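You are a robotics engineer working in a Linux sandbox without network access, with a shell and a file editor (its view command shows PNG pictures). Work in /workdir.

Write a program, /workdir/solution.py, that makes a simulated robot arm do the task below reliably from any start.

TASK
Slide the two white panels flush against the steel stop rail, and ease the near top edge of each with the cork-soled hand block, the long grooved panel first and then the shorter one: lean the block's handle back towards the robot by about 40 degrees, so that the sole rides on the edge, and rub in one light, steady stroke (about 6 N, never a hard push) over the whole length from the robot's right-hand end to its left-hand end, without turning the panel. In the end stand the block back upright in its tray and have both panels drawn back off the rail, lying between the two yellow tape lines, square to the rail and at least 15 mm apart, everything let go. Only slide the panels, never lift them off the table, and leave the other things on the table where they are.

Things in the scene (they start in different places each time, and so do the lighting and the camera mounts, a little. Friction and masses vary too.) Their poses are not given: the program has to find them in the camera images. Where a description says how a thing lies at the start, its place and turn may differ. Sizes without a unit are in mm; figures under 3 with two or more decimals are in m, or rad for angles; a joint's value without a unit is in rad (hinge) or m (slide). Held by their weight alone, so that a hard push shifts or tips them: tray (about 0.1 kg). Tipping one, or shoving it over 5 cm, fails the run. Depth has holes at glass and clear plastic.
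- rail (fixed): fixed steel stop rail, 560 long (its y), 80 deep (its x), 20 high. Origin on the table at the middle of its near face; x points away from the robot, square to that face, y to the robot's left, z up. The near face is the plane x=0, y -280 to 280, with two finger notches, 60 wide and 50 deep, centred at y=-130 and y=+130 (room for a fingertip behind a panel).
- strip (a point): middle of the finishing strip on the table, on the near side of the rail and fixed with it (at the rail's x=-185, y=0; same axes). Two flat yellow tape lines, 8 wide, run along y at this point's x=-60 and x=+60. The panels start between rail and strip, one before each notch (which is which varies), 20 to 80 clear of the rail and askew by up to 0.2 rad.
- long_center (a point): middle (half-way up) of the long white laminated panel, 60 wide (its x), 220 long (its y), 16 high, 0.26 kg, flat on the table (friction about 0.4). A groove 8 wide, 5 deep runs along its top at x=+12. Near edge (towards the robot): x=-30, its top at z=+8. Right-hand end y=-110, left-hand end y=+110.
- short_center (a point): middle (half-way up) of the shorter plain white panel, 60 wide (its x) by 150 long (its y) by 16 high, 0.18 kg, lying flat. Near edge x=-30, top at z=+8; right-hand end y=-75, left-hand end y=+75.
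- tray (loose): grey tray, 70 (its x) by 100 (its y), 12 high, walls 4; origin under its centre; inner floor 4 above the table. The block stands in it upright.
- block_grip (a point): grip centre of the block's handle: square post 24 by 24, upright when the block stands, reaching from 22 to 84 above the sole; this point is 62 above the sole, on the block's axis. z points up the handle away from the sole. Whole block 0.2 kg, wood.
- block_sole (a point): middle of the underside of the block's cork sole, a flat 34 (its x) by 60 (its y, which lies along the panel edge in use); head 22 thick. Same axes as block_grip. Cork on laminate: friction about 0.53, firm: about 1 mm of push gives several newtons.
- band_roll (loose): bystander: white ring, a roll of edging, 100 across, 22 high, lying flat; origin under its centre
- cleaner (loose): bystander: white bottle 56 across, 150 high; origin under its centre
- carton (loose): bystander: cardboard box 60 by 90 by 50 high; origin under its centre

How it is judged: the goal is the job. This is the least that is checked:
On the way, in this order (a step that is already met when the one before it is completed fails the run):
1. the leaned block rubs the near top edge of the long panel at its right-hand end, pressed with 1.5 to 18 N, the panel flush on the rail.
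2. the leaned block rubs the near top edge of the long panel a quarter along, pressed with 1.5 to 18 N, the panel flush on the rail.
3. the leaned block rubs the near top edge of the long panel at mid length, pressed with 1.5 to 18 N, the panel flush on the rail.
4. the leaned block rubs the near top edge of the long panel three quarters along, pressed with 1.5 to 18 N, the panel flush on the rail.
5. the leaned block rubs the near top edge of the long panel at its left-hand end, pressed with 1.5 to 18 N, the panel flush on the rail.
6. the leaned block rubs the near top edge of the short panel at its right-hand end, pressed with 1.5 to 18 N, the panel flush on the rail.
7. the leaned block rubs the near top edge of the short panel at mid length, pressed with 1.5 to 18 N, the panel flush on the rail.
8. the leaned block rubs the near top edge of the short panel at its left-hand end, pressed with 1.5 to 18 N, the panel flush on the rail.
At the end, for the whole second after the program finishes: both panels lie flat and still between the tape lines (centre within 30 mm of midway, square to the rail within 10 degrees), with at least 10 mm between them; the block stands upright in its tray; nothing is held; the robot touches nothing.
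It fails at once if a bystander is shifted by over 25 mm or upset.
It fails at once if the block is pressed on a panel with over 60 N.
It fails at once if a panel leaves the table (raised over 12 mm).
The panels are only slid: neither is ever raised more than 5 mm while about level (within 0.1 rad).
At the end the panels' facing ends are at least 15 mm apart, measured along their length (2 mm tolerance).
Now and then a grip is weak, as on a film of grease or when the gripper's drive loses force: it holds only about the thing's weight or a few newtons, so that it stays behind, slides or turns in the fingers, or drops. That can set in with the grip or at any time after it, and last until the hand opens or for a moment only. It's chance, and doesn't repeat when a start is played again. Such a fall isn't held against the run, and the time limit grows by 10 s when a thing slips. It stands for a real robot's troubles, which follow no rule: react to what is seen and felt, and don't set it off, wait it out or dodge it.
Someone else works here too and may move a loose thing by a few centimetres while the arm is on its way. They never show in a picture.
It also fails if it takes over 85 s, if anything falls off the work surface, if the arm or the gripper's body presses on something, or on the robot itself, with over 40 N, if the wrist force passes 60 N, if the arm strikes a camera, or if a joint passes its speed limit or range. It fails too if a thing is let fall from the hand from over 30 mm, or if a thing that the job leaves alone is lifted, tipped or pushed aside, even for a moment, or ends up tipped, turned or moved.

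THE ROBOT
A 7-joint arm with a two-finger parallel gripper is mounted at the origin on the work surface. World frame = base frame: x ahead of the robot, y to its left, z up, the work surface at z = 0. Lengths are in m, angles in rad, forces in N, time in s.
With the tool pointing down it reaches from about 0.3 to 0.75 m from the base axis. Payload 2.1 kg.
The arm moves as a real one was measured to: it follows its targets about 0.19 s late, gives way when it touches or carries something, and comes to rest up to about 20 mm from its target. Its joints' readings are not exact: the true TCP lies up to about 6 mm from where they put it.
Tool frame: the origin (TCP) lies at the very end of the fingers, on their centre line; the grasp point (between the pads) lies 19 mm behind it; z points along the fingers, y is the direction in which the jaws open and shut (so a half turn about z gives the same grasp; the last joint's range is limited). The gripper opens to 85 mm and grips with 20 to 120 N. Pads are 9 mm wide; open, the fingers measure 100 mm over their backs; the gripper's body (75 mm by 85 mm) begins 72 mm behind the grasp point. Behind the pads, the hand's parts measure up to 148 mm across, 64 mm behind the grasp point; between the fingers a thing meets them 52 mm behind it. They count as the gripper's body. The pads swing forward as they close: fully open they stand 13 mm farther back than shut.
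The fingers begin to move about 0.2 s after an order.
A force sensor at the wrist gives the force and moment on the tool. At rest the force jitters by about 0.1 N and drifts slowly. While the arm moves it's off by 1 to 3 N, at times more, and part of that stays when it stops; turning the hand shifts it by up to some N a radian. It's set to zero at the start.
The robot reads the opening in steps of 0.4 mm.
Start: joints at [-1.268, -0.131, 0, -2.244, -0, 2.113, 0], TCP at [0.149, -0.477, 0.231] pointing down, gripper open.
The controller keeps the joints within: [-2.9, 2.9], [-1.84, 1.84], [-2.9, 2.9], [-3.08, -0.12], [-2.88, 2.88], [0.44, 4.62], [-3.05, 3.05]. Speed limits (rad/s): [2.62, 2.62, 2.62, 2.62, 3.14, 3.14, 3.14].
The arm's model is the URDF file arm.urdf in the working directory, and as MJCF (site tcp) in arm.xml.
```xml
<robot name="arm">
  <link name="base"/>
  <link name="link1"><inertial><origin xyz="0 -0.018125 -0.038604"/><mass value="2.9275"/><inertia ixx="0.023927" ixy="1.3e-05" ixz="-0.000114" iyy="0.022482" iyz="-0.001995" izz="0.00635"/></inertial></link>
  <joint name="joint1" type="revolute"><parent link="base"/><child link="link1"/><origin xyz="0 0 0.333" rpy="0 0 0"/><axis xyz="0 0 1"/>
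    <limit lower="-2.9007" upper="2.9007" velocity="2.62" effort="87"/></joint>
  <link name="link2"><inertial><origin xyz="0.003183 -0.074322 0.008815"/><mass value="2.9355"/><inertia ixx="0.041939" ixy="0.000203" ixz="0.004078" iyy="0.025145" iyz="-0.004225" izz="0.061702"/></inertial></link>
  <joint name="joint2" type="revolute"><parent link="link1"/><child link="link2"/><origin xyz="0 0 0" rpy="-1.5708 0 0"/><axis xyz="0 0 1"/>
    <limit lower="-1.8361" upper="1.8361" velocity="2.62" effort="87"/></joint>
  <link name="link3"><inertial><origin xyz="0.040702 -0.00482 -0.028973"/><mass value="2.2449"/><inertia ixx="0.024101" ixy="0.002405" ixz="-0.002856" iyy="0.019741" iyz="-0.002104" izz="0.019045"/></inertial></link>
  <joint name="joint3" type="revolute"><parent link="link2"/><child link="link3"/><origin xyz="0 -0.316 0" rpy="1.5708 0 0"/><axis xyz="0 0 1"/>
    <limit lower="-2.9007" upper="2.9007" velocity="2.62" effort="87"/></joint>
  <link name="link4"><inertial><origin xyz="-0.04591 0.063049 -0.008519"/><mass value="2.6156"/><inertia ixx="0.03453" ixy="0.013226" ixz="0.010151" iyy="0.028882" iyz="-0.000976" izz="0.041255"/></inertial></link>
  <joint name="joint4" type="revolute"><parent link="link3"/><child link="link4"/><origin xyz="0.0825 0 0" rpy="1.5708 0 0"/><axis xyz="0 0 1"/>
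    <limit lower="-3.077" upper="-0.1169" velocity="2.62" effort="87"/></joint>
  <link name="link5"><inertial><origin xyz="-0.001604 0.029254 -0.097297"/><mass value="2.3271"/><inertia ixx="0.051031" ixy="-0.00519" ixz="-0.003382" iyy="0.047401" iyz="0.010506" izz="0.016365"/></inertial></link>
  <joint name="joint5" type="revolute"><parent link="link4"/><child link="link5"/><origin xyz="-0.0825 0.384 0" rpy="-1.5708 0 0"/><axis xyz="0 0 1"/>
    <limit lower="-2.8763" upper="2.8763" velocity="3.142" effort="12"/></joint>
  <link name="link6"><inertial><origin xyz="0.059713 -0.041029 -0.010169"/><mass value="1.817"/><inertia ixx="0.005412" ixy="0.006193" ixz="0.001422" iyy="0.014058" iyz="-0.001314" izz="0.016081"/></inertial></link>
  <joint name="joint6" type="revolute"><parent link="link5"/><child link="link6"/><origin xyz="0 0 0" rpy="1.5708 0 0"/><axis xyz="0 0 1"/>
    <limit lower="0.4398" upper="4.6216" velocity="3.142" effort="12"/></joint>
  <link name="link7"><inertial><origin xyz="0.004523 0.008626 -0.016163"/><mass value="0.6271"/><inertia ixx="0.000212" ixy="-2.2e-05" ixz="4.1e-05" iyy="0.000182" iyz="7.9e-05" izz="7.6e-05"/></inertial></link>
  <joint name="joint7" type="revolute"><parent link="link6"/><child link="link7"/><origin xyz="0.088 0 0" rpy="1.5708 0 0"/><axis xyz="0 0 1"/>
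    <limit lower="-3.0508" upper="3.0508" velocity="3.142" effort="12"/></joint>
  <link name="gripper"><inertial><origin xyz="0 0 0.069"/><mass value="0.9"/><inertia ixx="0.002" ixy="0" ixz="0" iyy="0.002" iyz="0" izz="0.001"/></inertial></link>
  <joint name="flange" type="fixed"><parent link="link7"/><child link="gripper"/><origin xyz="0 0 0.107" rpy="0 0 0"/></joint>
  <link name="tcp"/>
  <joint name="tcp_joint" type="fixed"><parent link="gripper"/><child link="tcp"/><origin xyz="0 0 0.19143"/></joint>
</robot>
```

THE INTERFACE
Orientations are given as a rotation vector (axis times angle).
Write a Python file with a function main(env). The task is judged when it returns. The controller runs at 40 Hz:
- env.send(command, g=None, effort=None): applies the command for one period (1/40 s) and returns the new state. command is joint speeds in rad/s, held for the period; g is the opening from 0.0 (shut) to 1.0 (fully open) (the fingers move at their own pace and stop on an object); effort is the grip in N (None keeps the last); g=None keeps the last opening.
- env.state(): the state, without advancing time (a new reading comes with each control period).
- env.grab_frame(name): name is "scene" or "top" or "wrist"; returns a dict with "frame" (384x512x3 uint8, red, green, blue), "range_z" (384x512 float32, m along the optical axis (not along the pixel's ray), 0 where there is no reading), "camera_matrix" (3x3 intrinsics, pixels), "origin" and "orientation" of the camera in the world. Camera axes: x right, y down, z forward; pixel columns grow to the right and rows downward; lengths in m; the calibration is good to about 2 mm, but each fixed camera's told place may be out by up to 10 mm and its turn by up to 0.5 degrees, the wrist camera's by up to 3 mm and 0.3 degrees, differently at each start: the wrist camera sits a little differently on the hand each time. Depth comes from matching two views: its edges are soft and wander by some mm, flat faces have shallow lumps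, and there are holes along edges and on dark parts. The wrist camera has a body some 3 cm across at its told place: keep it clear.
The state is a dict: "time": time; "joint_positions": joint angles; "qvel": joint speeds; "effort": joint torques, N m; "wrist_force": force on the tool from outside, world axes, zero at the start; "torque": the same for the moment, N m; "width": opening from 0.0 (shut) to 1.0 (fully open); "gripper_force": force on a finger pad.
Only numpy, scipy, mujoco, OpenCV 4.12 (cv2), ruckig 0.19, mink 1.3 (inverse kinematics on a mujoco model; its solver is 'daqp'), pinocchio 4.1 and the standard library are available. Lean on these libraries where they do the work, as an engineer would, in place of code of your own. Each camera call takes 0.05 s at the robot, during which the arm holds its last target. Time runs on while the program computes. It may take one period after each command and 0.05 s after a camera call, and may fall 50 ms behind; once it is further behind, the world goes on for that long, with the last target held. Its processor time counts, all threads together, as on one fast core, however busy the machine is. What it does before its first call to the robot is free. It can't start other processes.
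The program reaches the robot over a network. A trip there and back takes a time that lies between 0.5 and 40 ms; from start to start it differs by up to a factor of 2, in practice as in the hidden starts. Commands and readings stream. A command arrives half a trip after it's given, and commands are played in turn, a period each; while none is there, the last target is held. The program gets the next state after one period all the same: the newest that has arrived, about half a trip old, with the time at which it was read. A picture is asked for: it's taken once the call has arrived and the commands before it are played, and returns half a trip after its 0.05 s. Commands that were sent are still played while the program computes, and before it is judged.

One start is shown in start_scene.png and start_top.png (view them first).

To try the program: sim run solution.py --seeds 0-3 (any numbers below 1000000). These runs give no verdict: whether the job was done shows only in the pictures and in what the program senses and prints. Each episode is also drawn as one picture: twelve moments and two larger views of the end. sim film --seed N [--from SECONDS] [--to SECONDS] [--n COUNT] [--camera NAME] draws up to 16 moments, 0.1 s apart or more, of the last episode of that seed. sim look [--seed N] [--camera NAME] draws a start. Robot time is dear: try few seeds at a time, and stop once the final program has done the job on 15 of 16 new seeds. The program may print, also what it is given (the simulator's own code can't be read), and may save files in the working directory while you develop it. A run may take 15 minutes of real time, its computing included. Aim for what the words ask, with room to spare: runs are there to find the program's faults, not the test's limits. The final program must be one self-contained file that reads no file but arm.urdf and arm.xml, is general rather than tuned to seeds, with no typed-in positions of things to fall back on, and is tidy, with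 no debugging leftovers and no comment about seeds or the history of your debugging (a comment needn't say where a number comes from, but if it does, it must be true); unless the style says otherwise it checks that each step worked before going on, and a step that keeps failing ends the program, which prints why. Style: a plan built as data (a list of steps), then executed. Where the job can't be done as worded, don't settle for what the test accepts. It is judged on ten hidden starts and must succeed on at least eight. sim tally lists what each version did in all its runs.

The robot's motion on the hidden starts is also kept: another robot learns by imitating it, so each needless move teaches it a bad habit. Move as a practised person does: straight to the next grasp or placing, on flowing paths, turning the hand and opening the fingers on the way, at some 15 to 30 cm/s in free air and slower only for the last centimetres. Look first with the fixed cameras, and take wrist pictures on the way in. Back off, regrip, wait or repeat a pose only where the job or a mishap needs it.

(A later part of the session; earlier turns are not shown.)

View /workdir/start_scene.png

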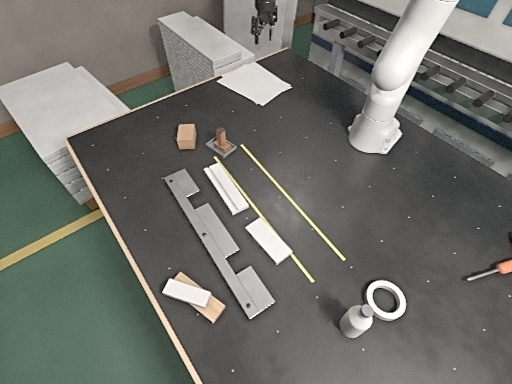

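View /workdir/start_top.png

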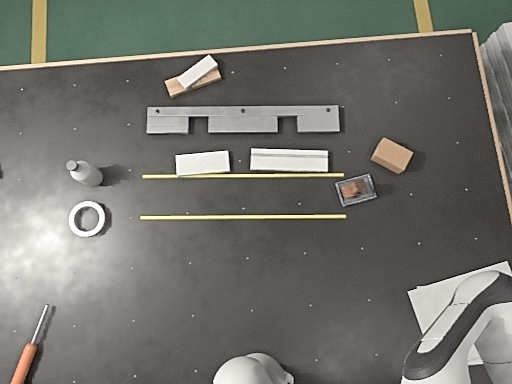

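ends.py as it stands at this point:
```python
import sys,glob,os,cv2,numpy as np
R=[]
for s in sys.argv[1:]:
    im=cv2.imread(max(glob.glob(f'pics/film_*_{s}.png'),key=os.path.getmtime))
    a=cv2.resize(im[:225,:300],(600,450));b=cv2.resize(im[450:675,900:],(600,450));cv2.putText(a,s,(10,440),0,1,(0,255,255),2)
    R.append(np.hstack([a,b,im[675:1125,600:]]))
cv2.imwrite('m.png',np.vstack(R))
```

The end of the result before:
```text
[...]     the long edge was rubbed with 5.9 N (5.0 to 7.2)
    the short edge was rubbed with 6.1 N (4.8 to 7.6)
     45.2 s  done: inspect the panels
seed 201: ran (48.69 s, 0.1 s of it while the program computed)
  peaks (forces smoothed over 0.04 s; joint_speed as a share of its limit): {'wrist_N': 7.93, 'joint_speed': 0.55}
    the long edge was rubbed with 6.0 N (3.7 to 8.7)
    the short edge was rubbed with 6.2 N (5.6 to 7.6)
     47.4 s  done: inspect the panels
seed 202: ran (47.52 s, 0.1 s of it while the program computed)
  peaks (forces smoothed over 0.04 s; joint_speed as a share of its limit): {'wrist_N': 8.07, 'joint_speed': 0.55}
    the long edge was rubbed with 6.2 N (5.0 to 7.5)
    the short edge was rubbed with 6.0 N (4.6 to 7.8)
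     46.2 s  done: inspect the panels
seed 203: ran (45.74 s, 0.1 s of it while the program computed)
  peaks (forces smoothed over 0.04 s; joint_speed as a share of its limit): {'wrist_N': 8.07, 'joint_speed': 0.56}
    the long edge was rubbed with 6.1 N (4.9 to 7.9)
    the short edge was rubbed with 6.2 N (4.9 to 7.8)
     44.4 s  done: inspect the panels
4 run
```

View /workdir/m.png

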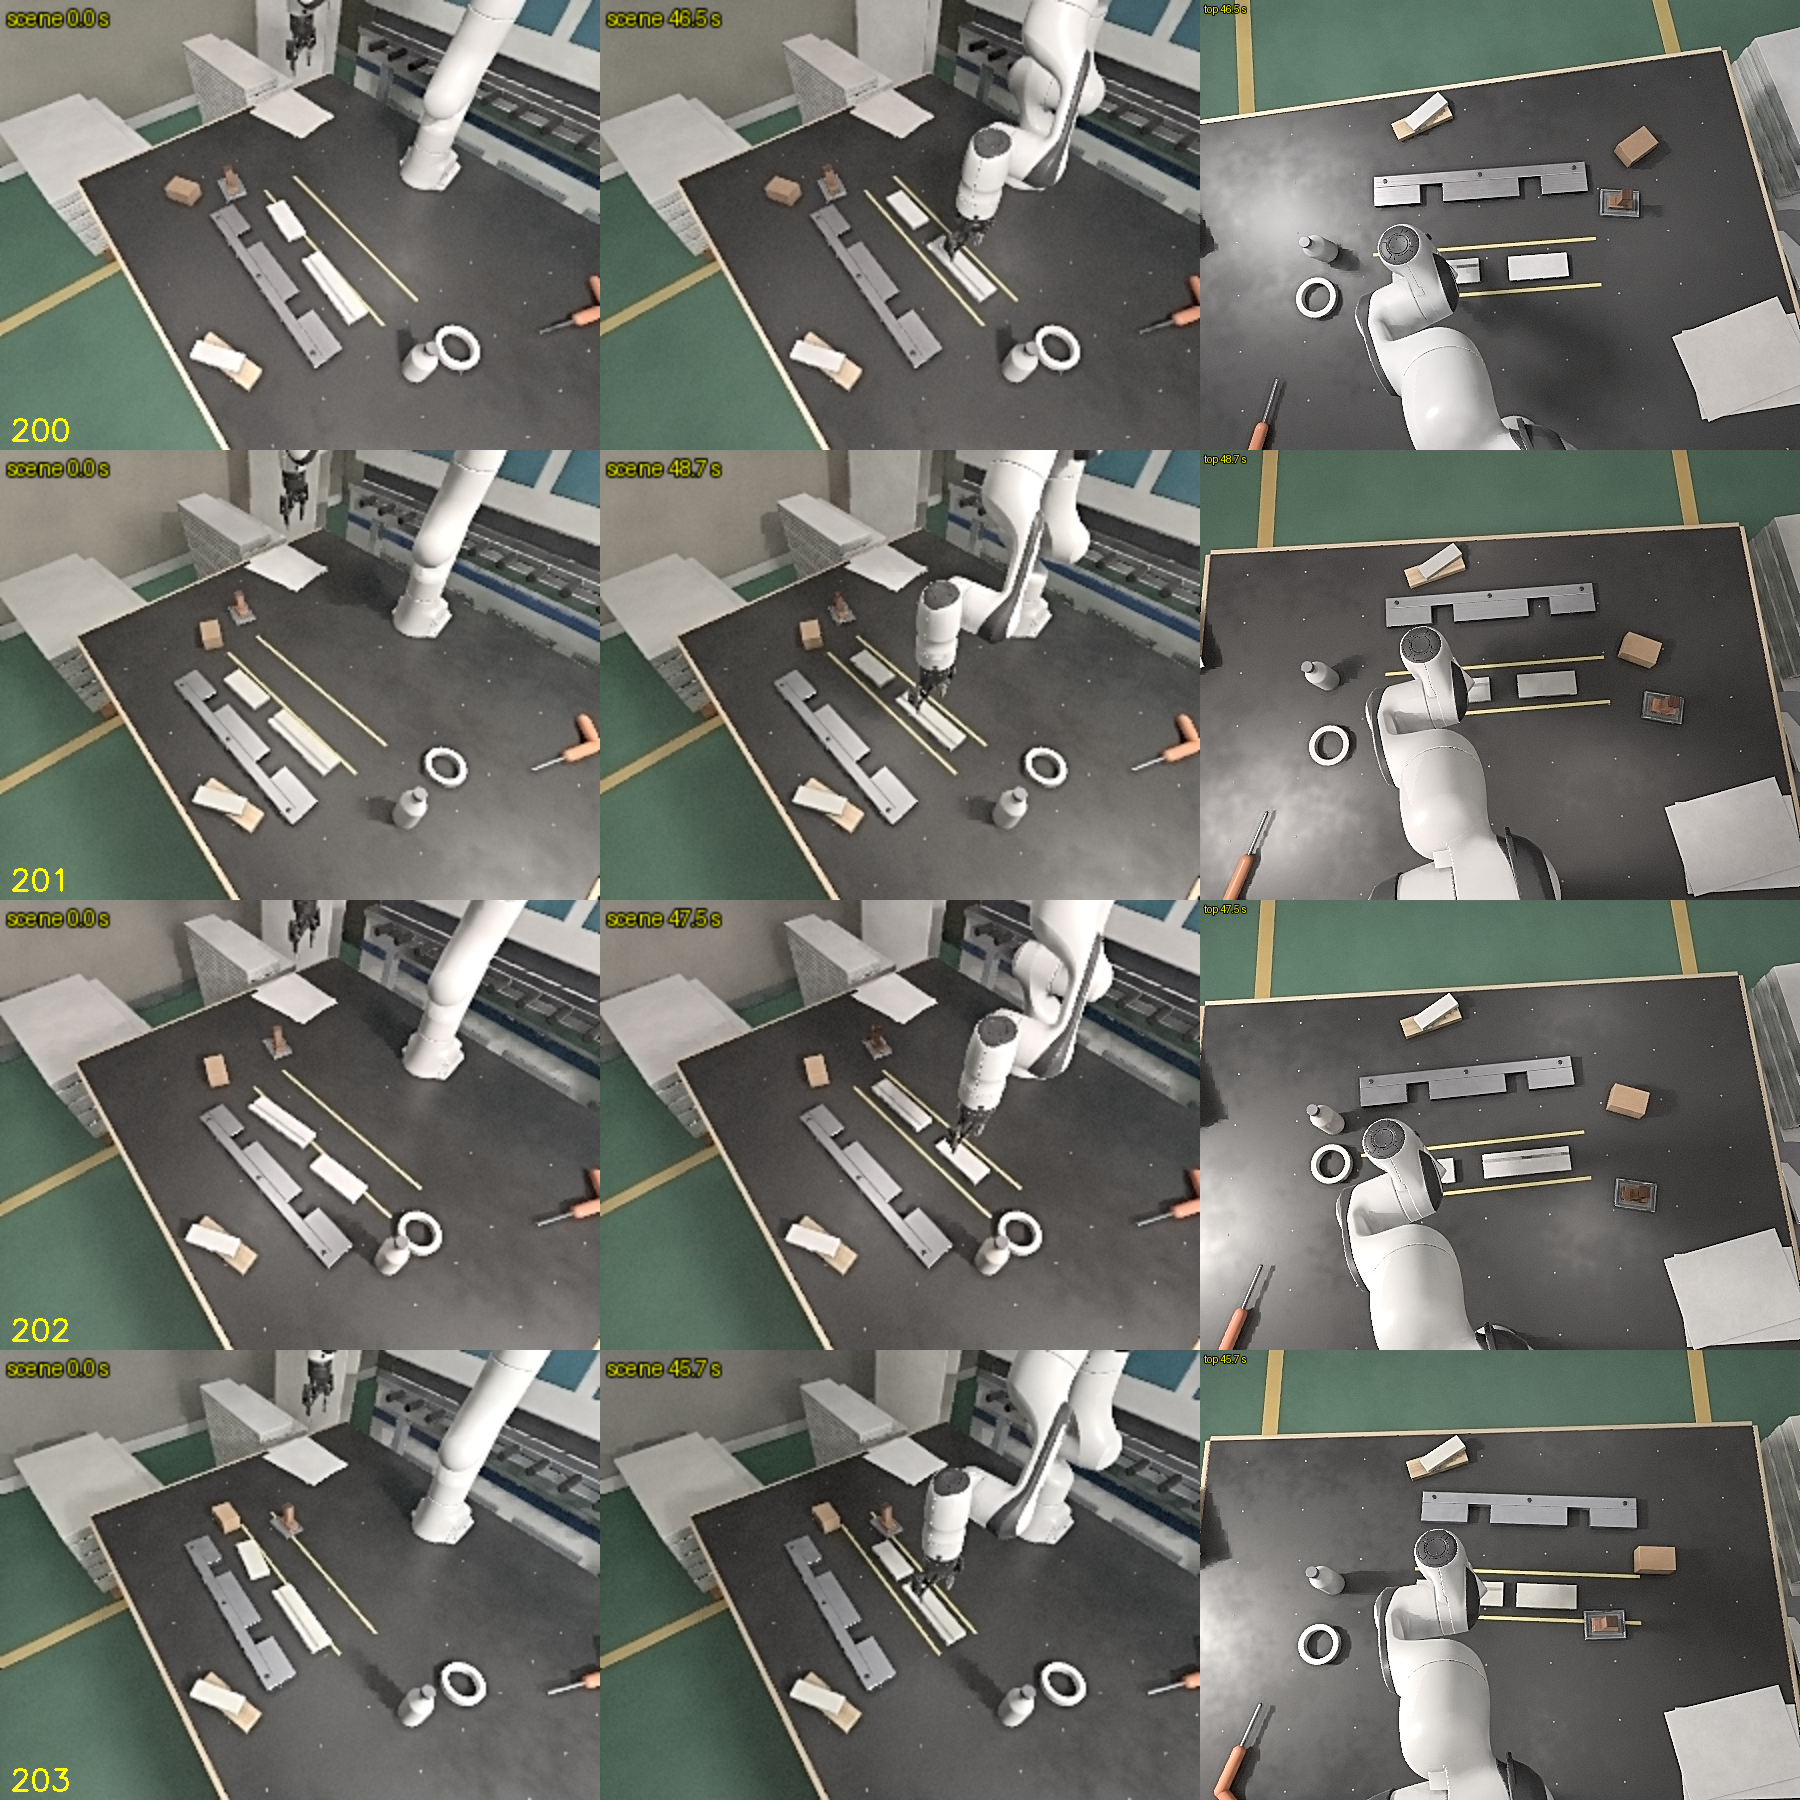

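```bash
cd /workdir && export OMP_NUM_THREADS=1 OPENBLAS_NUM_THREADS=1 && sim run solution.py --seeds 204-207 | grep -v 'done: \(find\|slide\|take\|ease\|lift\|stand\|draw\)\|printed\|drawn'; python ends.py 204 205 206 207
```

View /workdir/m.png

```text
seed 204: stopped at 42.16 s: the force at the wrist passed 60 N (42.16 s, 0.11 s of it while the program computed)
  peaks (forces smoothed over 0.04 s; joint_speed as a share of its limit): {'wrist_N': 60.48, 'joint_speed': 0.64}
    the long edge was rubbed with 5.7 N (2.6 to 12.3)
     25.0 s  trouble: the block has slipped in the fingers
     31.1 s  trouble: the block has slipped in the fingers
     36.1 s  trouble: the fingers closed to 29 mm, not 24 mm
     42.1 s  trouble: the hand has run into something
seed 205: ran (46.13 s, 0.11 s of it while the program computed)
  peaks (forces smoothed over 0.04 s; joint_speed as a share of its limit): {'wrist_N': 7.82, 'joint_speed': 0.56}
    the long edge was rubbed with 6.1 N (4.6 to 8.0)
    the short edge was rubbed with 6.2 N (5.3 to 7.7)
     44.8 s  done: inspect the panels
seed 206: ran (47.28 s, 0.11 s of it while the program computed)
  peaks (forces smoothed over 0.04 s; joint_speed as a share of its limit): {'wrist_N': 7.69, 'joint_speed': 0.53}
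    the long edge was rubbed with 6.1 N (4.7 to 9.0)
    the short edge was rubbed with 6.0 N (5.0 to 7.1)
     46.0 s  done: inspect the panels
seed 207: ran (47.22 s, 0.17 s of it while the program computed)
  peaks (forces smoothed over 0.04 s; joint_speed as a share of its limit): {'wrist_N': 8.64, 'joint_speed': 0.43}
    the long edge was rubbed with 6.2 N (5.3 to 7.7)
    the short edge was rubbed with 6.1 N (4.8 to 9.4)
     45.9 s  done: inspect the panels
4 run
```

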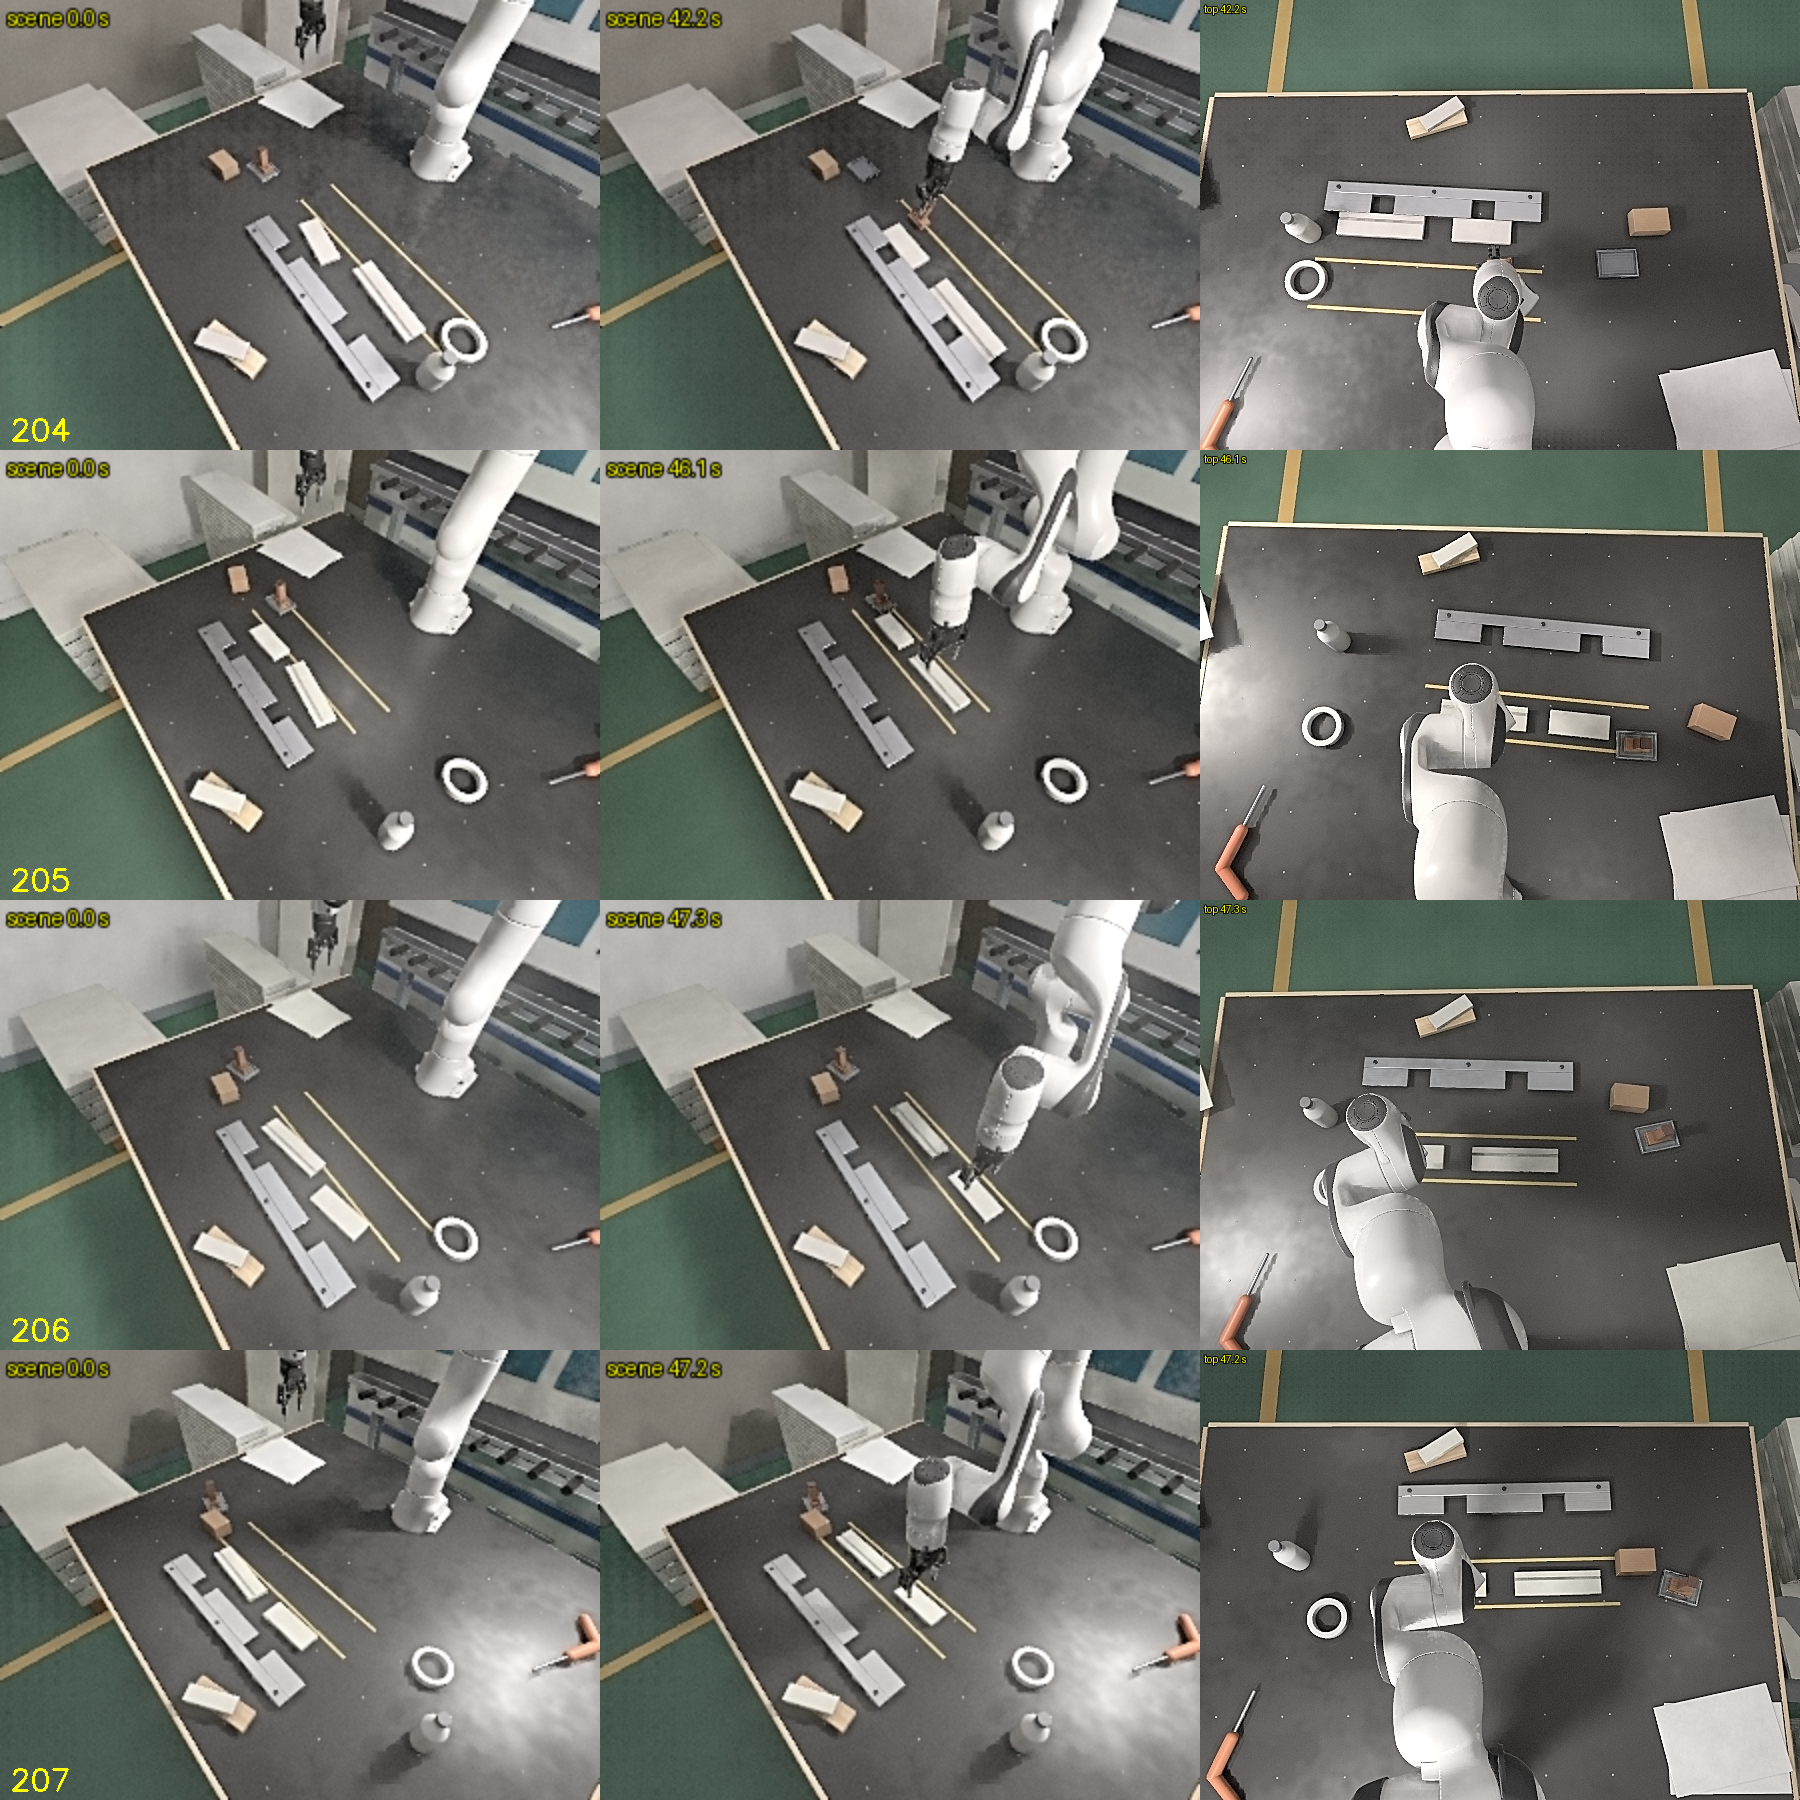

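```bash
cd /workdir && sim film --seed 204 --from 15 --to 42.1 --n 16 --camera wrist; sim film --seed 204 --from 19 --to 42.1 --n 16;  sim film --seed 204 --from 39 --to 42.1 --n 12 --camera wrist; ls -t pics | head -3
```

```text
picture: /workdir/pics/part_4_204.png
picture: /workdir/pics/part_5_204.png
picture: /workdir/pics/part_6_204.png
part_6_204.png
part_5_204.png
part_4_204.png
```

View /workdir/pics/part_4_204.png

View /workdir/pics/part_5_204.png

View /workdir/pics/part_6_204.png

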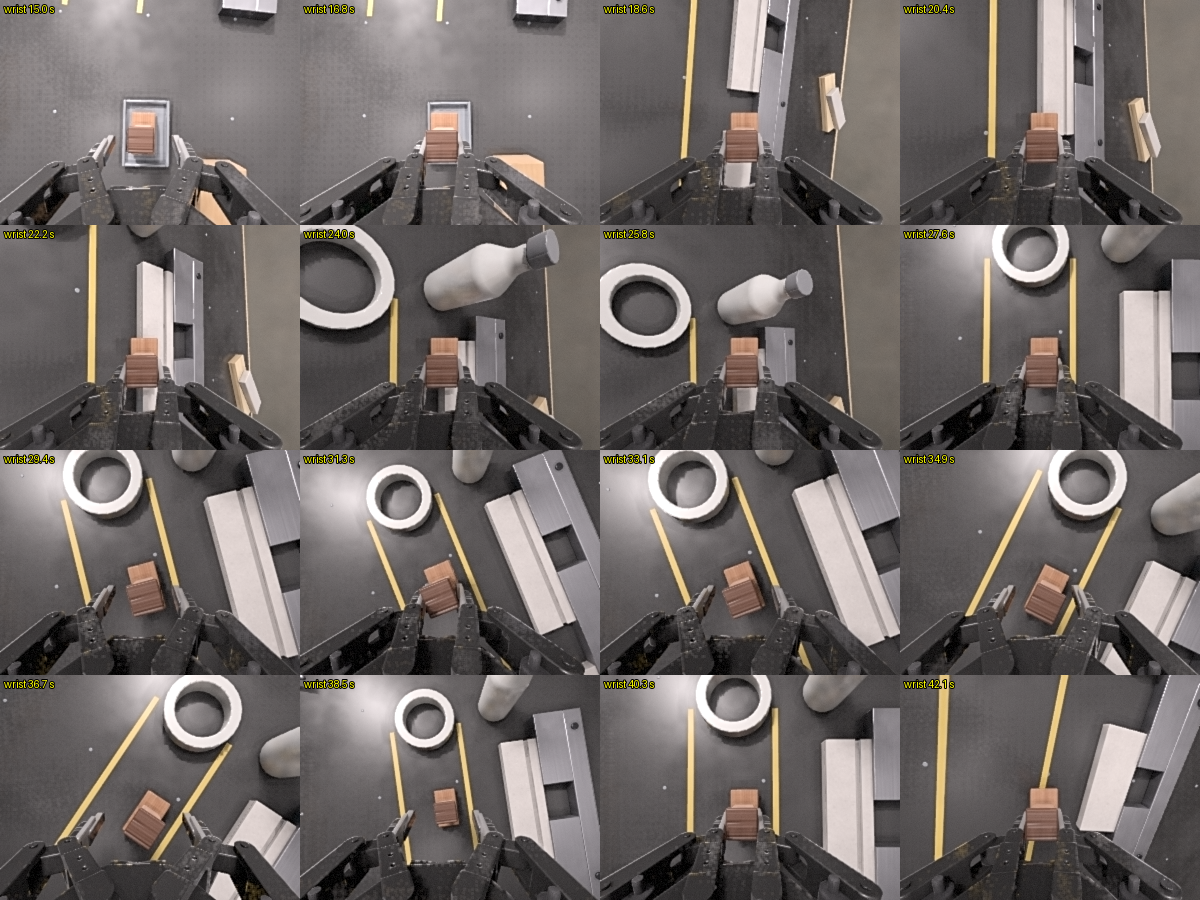

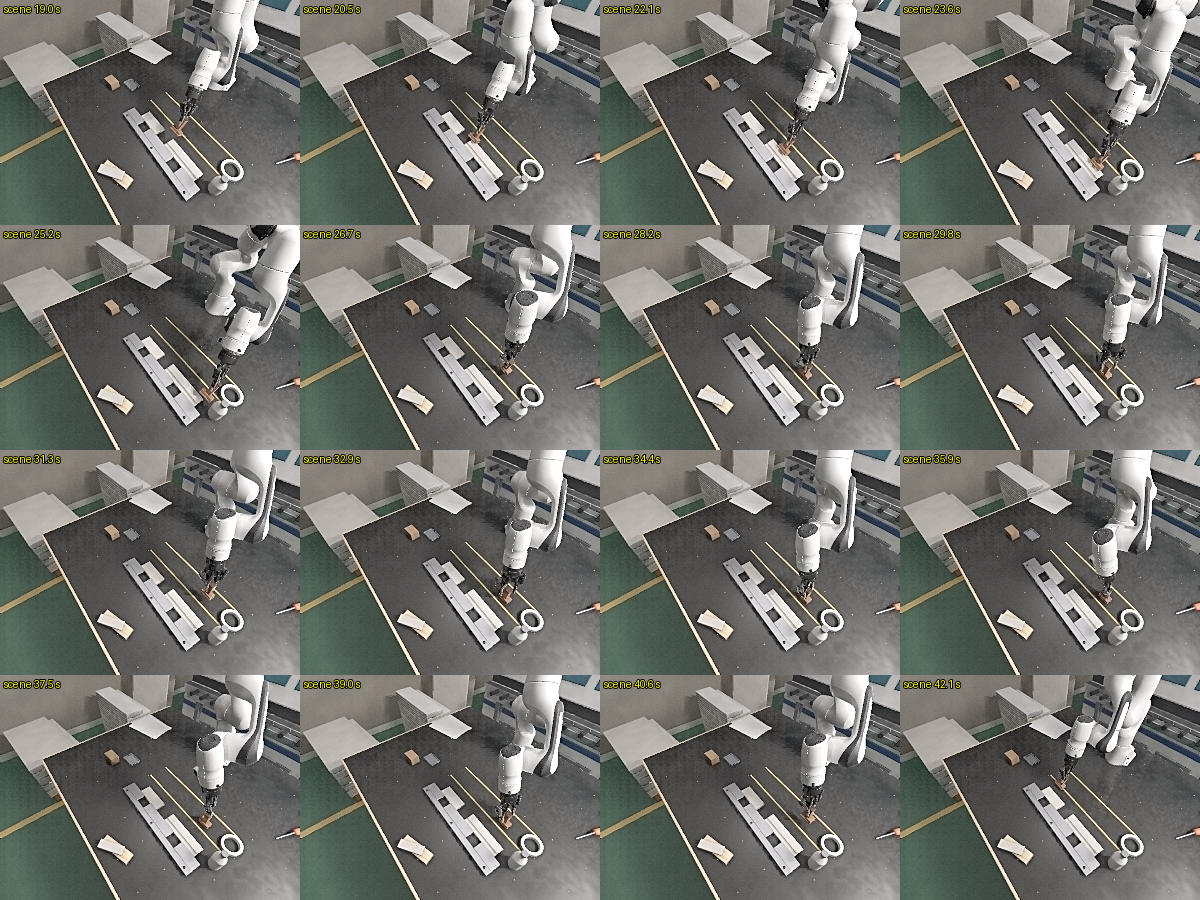

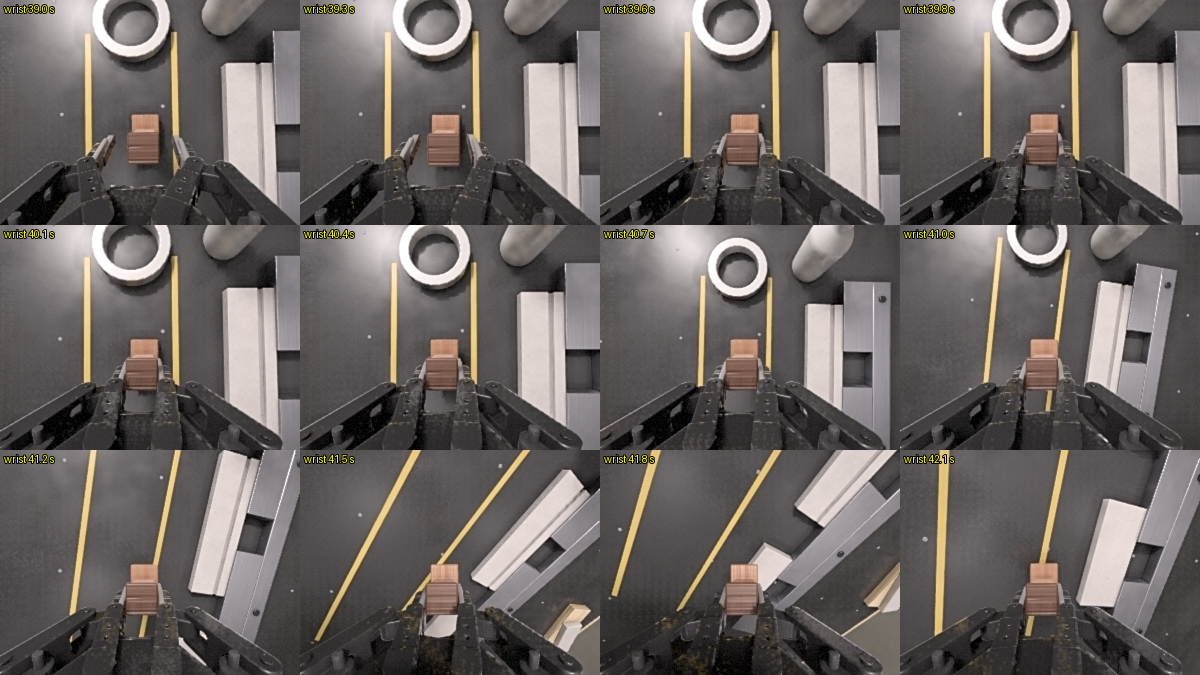

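```bash
cd /workdir && export OMP_NUM_THREADS=1 OPENBLAS_NUM_THREADS=1 && cat src/z_dev.py; sim run dev.py --seeds 204 | grep -v 'printed\|drawn'; cat $(ls -t data/notes_* | head -1) | cut -c1-260
```

```text


# ---- development wrapper
import pickle, time as _t, traceback, os
np.set_printoptions(precision=4, suppress=True, linewidth=170)
_main = main
LOG, PICS, NOTES = [], [], []
def _wrap(cls, name, after):
    f = getattr(cls, name)
    def g(self, *a, **k):
        t = _t.process_time(); r = f(self, *a, **k); after(self, r, a, _t.process_time() - t); return r
    setattr(cls, name, g)
def note(j, *a): NOTES.append('%.2f ' % j.arm.time + ' '.join(str(x) for x in a))
def _p(T): return None if T is None else np.r_[T[:3, 3] * 1e3, angles_of(T[:3, :3])].round(3)
_wrap(Arm, 'tick', lambda s, r, a, t: LOG.append((s.state, s.reference.copy(), s.zero.copy(), s.target.copy(), s.past[1], s.pressing)))
_wrap(Arm, 'picture', lambda s, r, a, t: PICS.append((s.time, a[0], r)))
_wrap(Job, 'see_panel', lambda s, r, a, t: note(s, 'panel', PICS[-1][1], a[0], s.panels[a[0]], 'rail', s.rail, 'plane', s.view.plane, 'ms %d' % (t * 1e3)))
_wrap(BlockSighting, 'fit', lambda s, r, a, t: FITS.append((a[0], r)))
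FITS = []
_wrap(Job, 'see_grip', lambda s, r, a, t: note(s, 'grip', r, _p(np.linalg.solve(FITS[-1][0], FITS[-1][1][0])), FITS[-1][1][1], 'ms %d' % (t * 1e3)))
_wrap(Job, 'see_tray', lambda s, r, a, t: note(s, 'tray', s.tray, 'ms %d' % (t * 1e3)))
for _n in ('find_standing_block', 'find_fallen_block'):
    def _g(*a, _f=globals()[_n], _n=_n):
        t = _t.process_time(); r = _f(*a); NOTES.append('%.2f %s %s ms %d' % (PICS[-1][0], _n, (_p(r), [round(float(f[1][1]),2) for f in FITS[-2:]]), (_t.process_time() - t) * 1e3)); return r
    globals()[_n] = _g
def main(env):
    try: _main(env)
    except BaseException: print(traceback.format_exc()[-700:])
    PICS.append((99, 'top', env.grab_frame('top')))
    key = '%05d' % (abs(next(p for p in PICS if p[1] == 'top')[2]['origin'][0]) * 1e5)
    print('log', key)
    last = {}
    for n in NOTES:
        w = n.replace('[', ' ').replace(']', ' ').split()
        if w[1] == 'panel': k, v = w[3], np.array(w[4:7], float)
        elif w[1] == 'tray': k, v = 'tray', np.array(w[2:5], float)
        else: continue
        if k in last and np.abs(v - last[k])[:2].max() > .008 and not (abs(v[0] + .03) < .003 and last[k][0] < -.04 or abs(v[0] + .185) < .005): print('MOVED', w[0], k, last[k], v)
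        last[k] = v
    open(f'data/notes_{key}.txt', 'w').write('\n'.join(NOTES) + '\n')
    pickle.dump((LOG, PICS), open(f'data/run_{key}.pkl', 'wb'))
seed 204: ran (64.03 s, 0.17 s of it while the program computed)
  peaks (forces smoothed over 0.04 s; joint_speed as a share of its limit): {'wrist_N': 11.01, 'joint_speed': 0.94}
      0.1 s  done: find the things
      6.7 s  done: slide the short panel to the rail
     11.9 s  done: slide the long panel to the rail
     16.6 s  done: take the block
    the long edge was rubbed with 5.8 N (3.3 to 11.3)
     24.6 s  done: ease the long panel's edge
     25.0 s  trouble: the block has slipped in the fingers
     28.4 s  done: lift off the long panel
     32.0 s  trouble: the fingers closed to 29 mm, not 24 mm
    the short edge was rubbed with 6.1 N (4.2 to 10.0)
     46.5 s  done: ease the short panel's edge
     46.9 s  done: lift off the short panel
     51.4 s  done: stand the block in its tray
     56.9 s  done: draw the short panel back
     62.2 s  done: draw the long panel back
     62.6 s  done: inspect the panels
    log 25848
1 run
0.10 find_standing_block (array([ 466.854, -351.541,    5.995,    0.082,    0.003,   -0.004]), [0.77, 1.0]) ms 19
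2.41 panel wrist short [-0.0729 -0.1221 -0.1817] rail [ 0.5846  0.1203 -0.0682] plane [-0.0087 -0.0002  0.0017] ms 28
2.73 panel wrist short [-0.0726 -0.1219 -0.1809] rail [ 0.5849  0.1198 -0.0684] plane [-0.0094 -0.0026  0.0022] ms 26
6.68 panel wrist short [-0.0299 -0.1315  0.0004] rail [ 0.5861  0.1195 -0.0687] plane [-0.0086 -0.0064  0.0024] ms 28
7.61 panel wrist long [-0.109   0.1212 -0.0927] rail [ 0.5861  0.1179 -0.069 ] plane [-0.0081 -0.0071  0.0028] ms 32
7.93 panel wrist long [-0.109   0.1214 -0.0924] rail [ 0.5865  0.118  -0.068 ] plane [-0.0073 -0.0079  0.0029] ms 28
11.94 panel wrist long [-0.0297  0.1295  0.0002] rail [ 0.5875  0.1185 -0.068 ] plane [-0.0053 -0.0097  0.0034] ms 30
14.37 find_standing_block (array([ 454.771, -350.074,    1.873,    0.001,   -0.009,   -0.   ]), [0.75, 0.98]) ms 21
14.69 tray [ 0.4584 -0.3491  0.0215] ms 16
16.59 grip False [-1.26   1.079 -0.6    0.    -0.    -0.015] 0.986013986013986 ms 10
18.44 panel scene long [-0.0312  0.1296 -0.    ] rail [ 0.5875  0.1185 -0.068 ] plane [-0.009   0.0002  0.0017] ms 34
18.74 panel wrist long [-0.0308  0.1293 -0.0013] rail [ 0.5882  0.1195 -0.0706] plane [-0.0087 -0.0029  0.0002] ms 31
18.74 grip False [-0.065  1.548  0.019  0.    -0.     0.001] 0.9894366197183099 ms 11
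24.57 panel scene long [-0.0308  0.1307 -0.0049] rail [ 0.5882  0.1195 -0.0706] plane [-0.0087 -0.0029  0.0002] ms 34
24.97 grip True [ 1.039 27.452 32.033  0.    -0.     0.728] 0.40418118466898956 ms 46
25.34 grip False [ 0.735 17.676 28.68   0.    -0.     0.556] 0.3879003558718861 ms 42
26.62 grip True [ -0.427 -15.271   1.477   0.     -0.     -0.184] 0.9627118644067797 ms 14
28.62 find_standing_block (array([432.436, 282.348,  -2.996,   0.92 ,  -0.009,   0.003]), [0.58, 0.6]) ms 19
32.94 find_standing_block (array([436.398, 276.996,  -2.653,  -0.039,  -0.005,  -0.007]), [0.59, 0.82]) ms 18
34.39 find_standing_block (array([435.506, 280.075,  -2.818,  -0.048,  -0.007,  -0.005]), [0.62, 0.89]) ms 18
36.59 grip False [-1.406  1.639 -0.373  0.    -0.     0.01 ] 0.9125874125874126 ms 11
40.17 panel scene short [-0.0306 -0.1272  0.0205] rail [ 0.5882  0.1195 -0.0706] plane [-0.0071 -0.0046  0.0016] ms 26
41.67 panel wrist short [-0.0304 -0.1307  0.0033] rail [ 0.5895  0.1237 -0.0677] plane [-0.0006  0.0059 -0.0012] ms 32
41.67 grip False [ 0.081 -1.861  0.151 -0.    -0.    -0.016] 0.9928571428571429 ms 12
46.40 panel scene short [-0.0301 -0.1303  0.0052] rail [ 0.5895  0.1237 -0.0677] plane [-0.0006  0.0059 -0.0012] ms 35
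46.90 grip False [ 0.092 -0.119  0.235  0.    -0.     0.001] 0.9655172413793104 ms 7
49.08 grip False [ 0.022 -0.758  0.038  0.    -0.    -0.009] 0.9614035087719298 ms 6
49.08 tray [ 0.4581 -0.3489  0.0115] ms 16
51.40 find_standing_block (array([ 455.239, -349.127,    1.469,   -0.36 ,   -0.009,   -0.003]), [0.69, 0.75]) ms 27
51.40 tray [ 0.4587 -0.3495  0.0192] ms 15
52.67 panel wrist short [-0.0297 -0.1311 -0.0054] rail [ 0.5845  0.1194 -0.0672] plane [-0.0095 -0.003   0.0026] ms 28
52.98 panel wrist short [-0.0299 -0.131  -0.0028] rail [ 0.5852  0.1192 -0.0682] plane [-0.0093 -0.0042  0.0027] ms 25
56.88 panel wrist short [-0.1878 -0.1303  0.0027] rail [ 0.5852  0.1192 -0.0682] plane [-0.0092 -0.0039  0.0014] ms 21
57.95 panel wrist long [-0.0296  0.1306 -0.0164] rail [ 0.5862  0.118  -0.0672] plane [-0.0076 -0.0067  0.0025] ms 31
58.25 panel wrist long [-0.0297  0.1305 -0.0022] rail [ 0.5866  0.1179 -0.0691] plane [-0.0068 -0.0084  0.0031] ms 30
62.17 panel wrist long [-0.1869  0.1171  0.0065] rail [ 0.5866  0.1179 -0.0691] plane [-0.006  -0.0086  0.0024] ms 26
62.58 panel scene long [-0.1869  0.1164  0.0093] rail [ 0.5866  0.1179 -0.0691] plane [-0.006  -0.0086  0.0024] ms 30
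62.62 panel scene short [-0.1881 -0.1307  0.0067] rail [ 0.5866  0.1179 -0.0691] plane [-0.006  -0.0086  0.0024] ms 28
```

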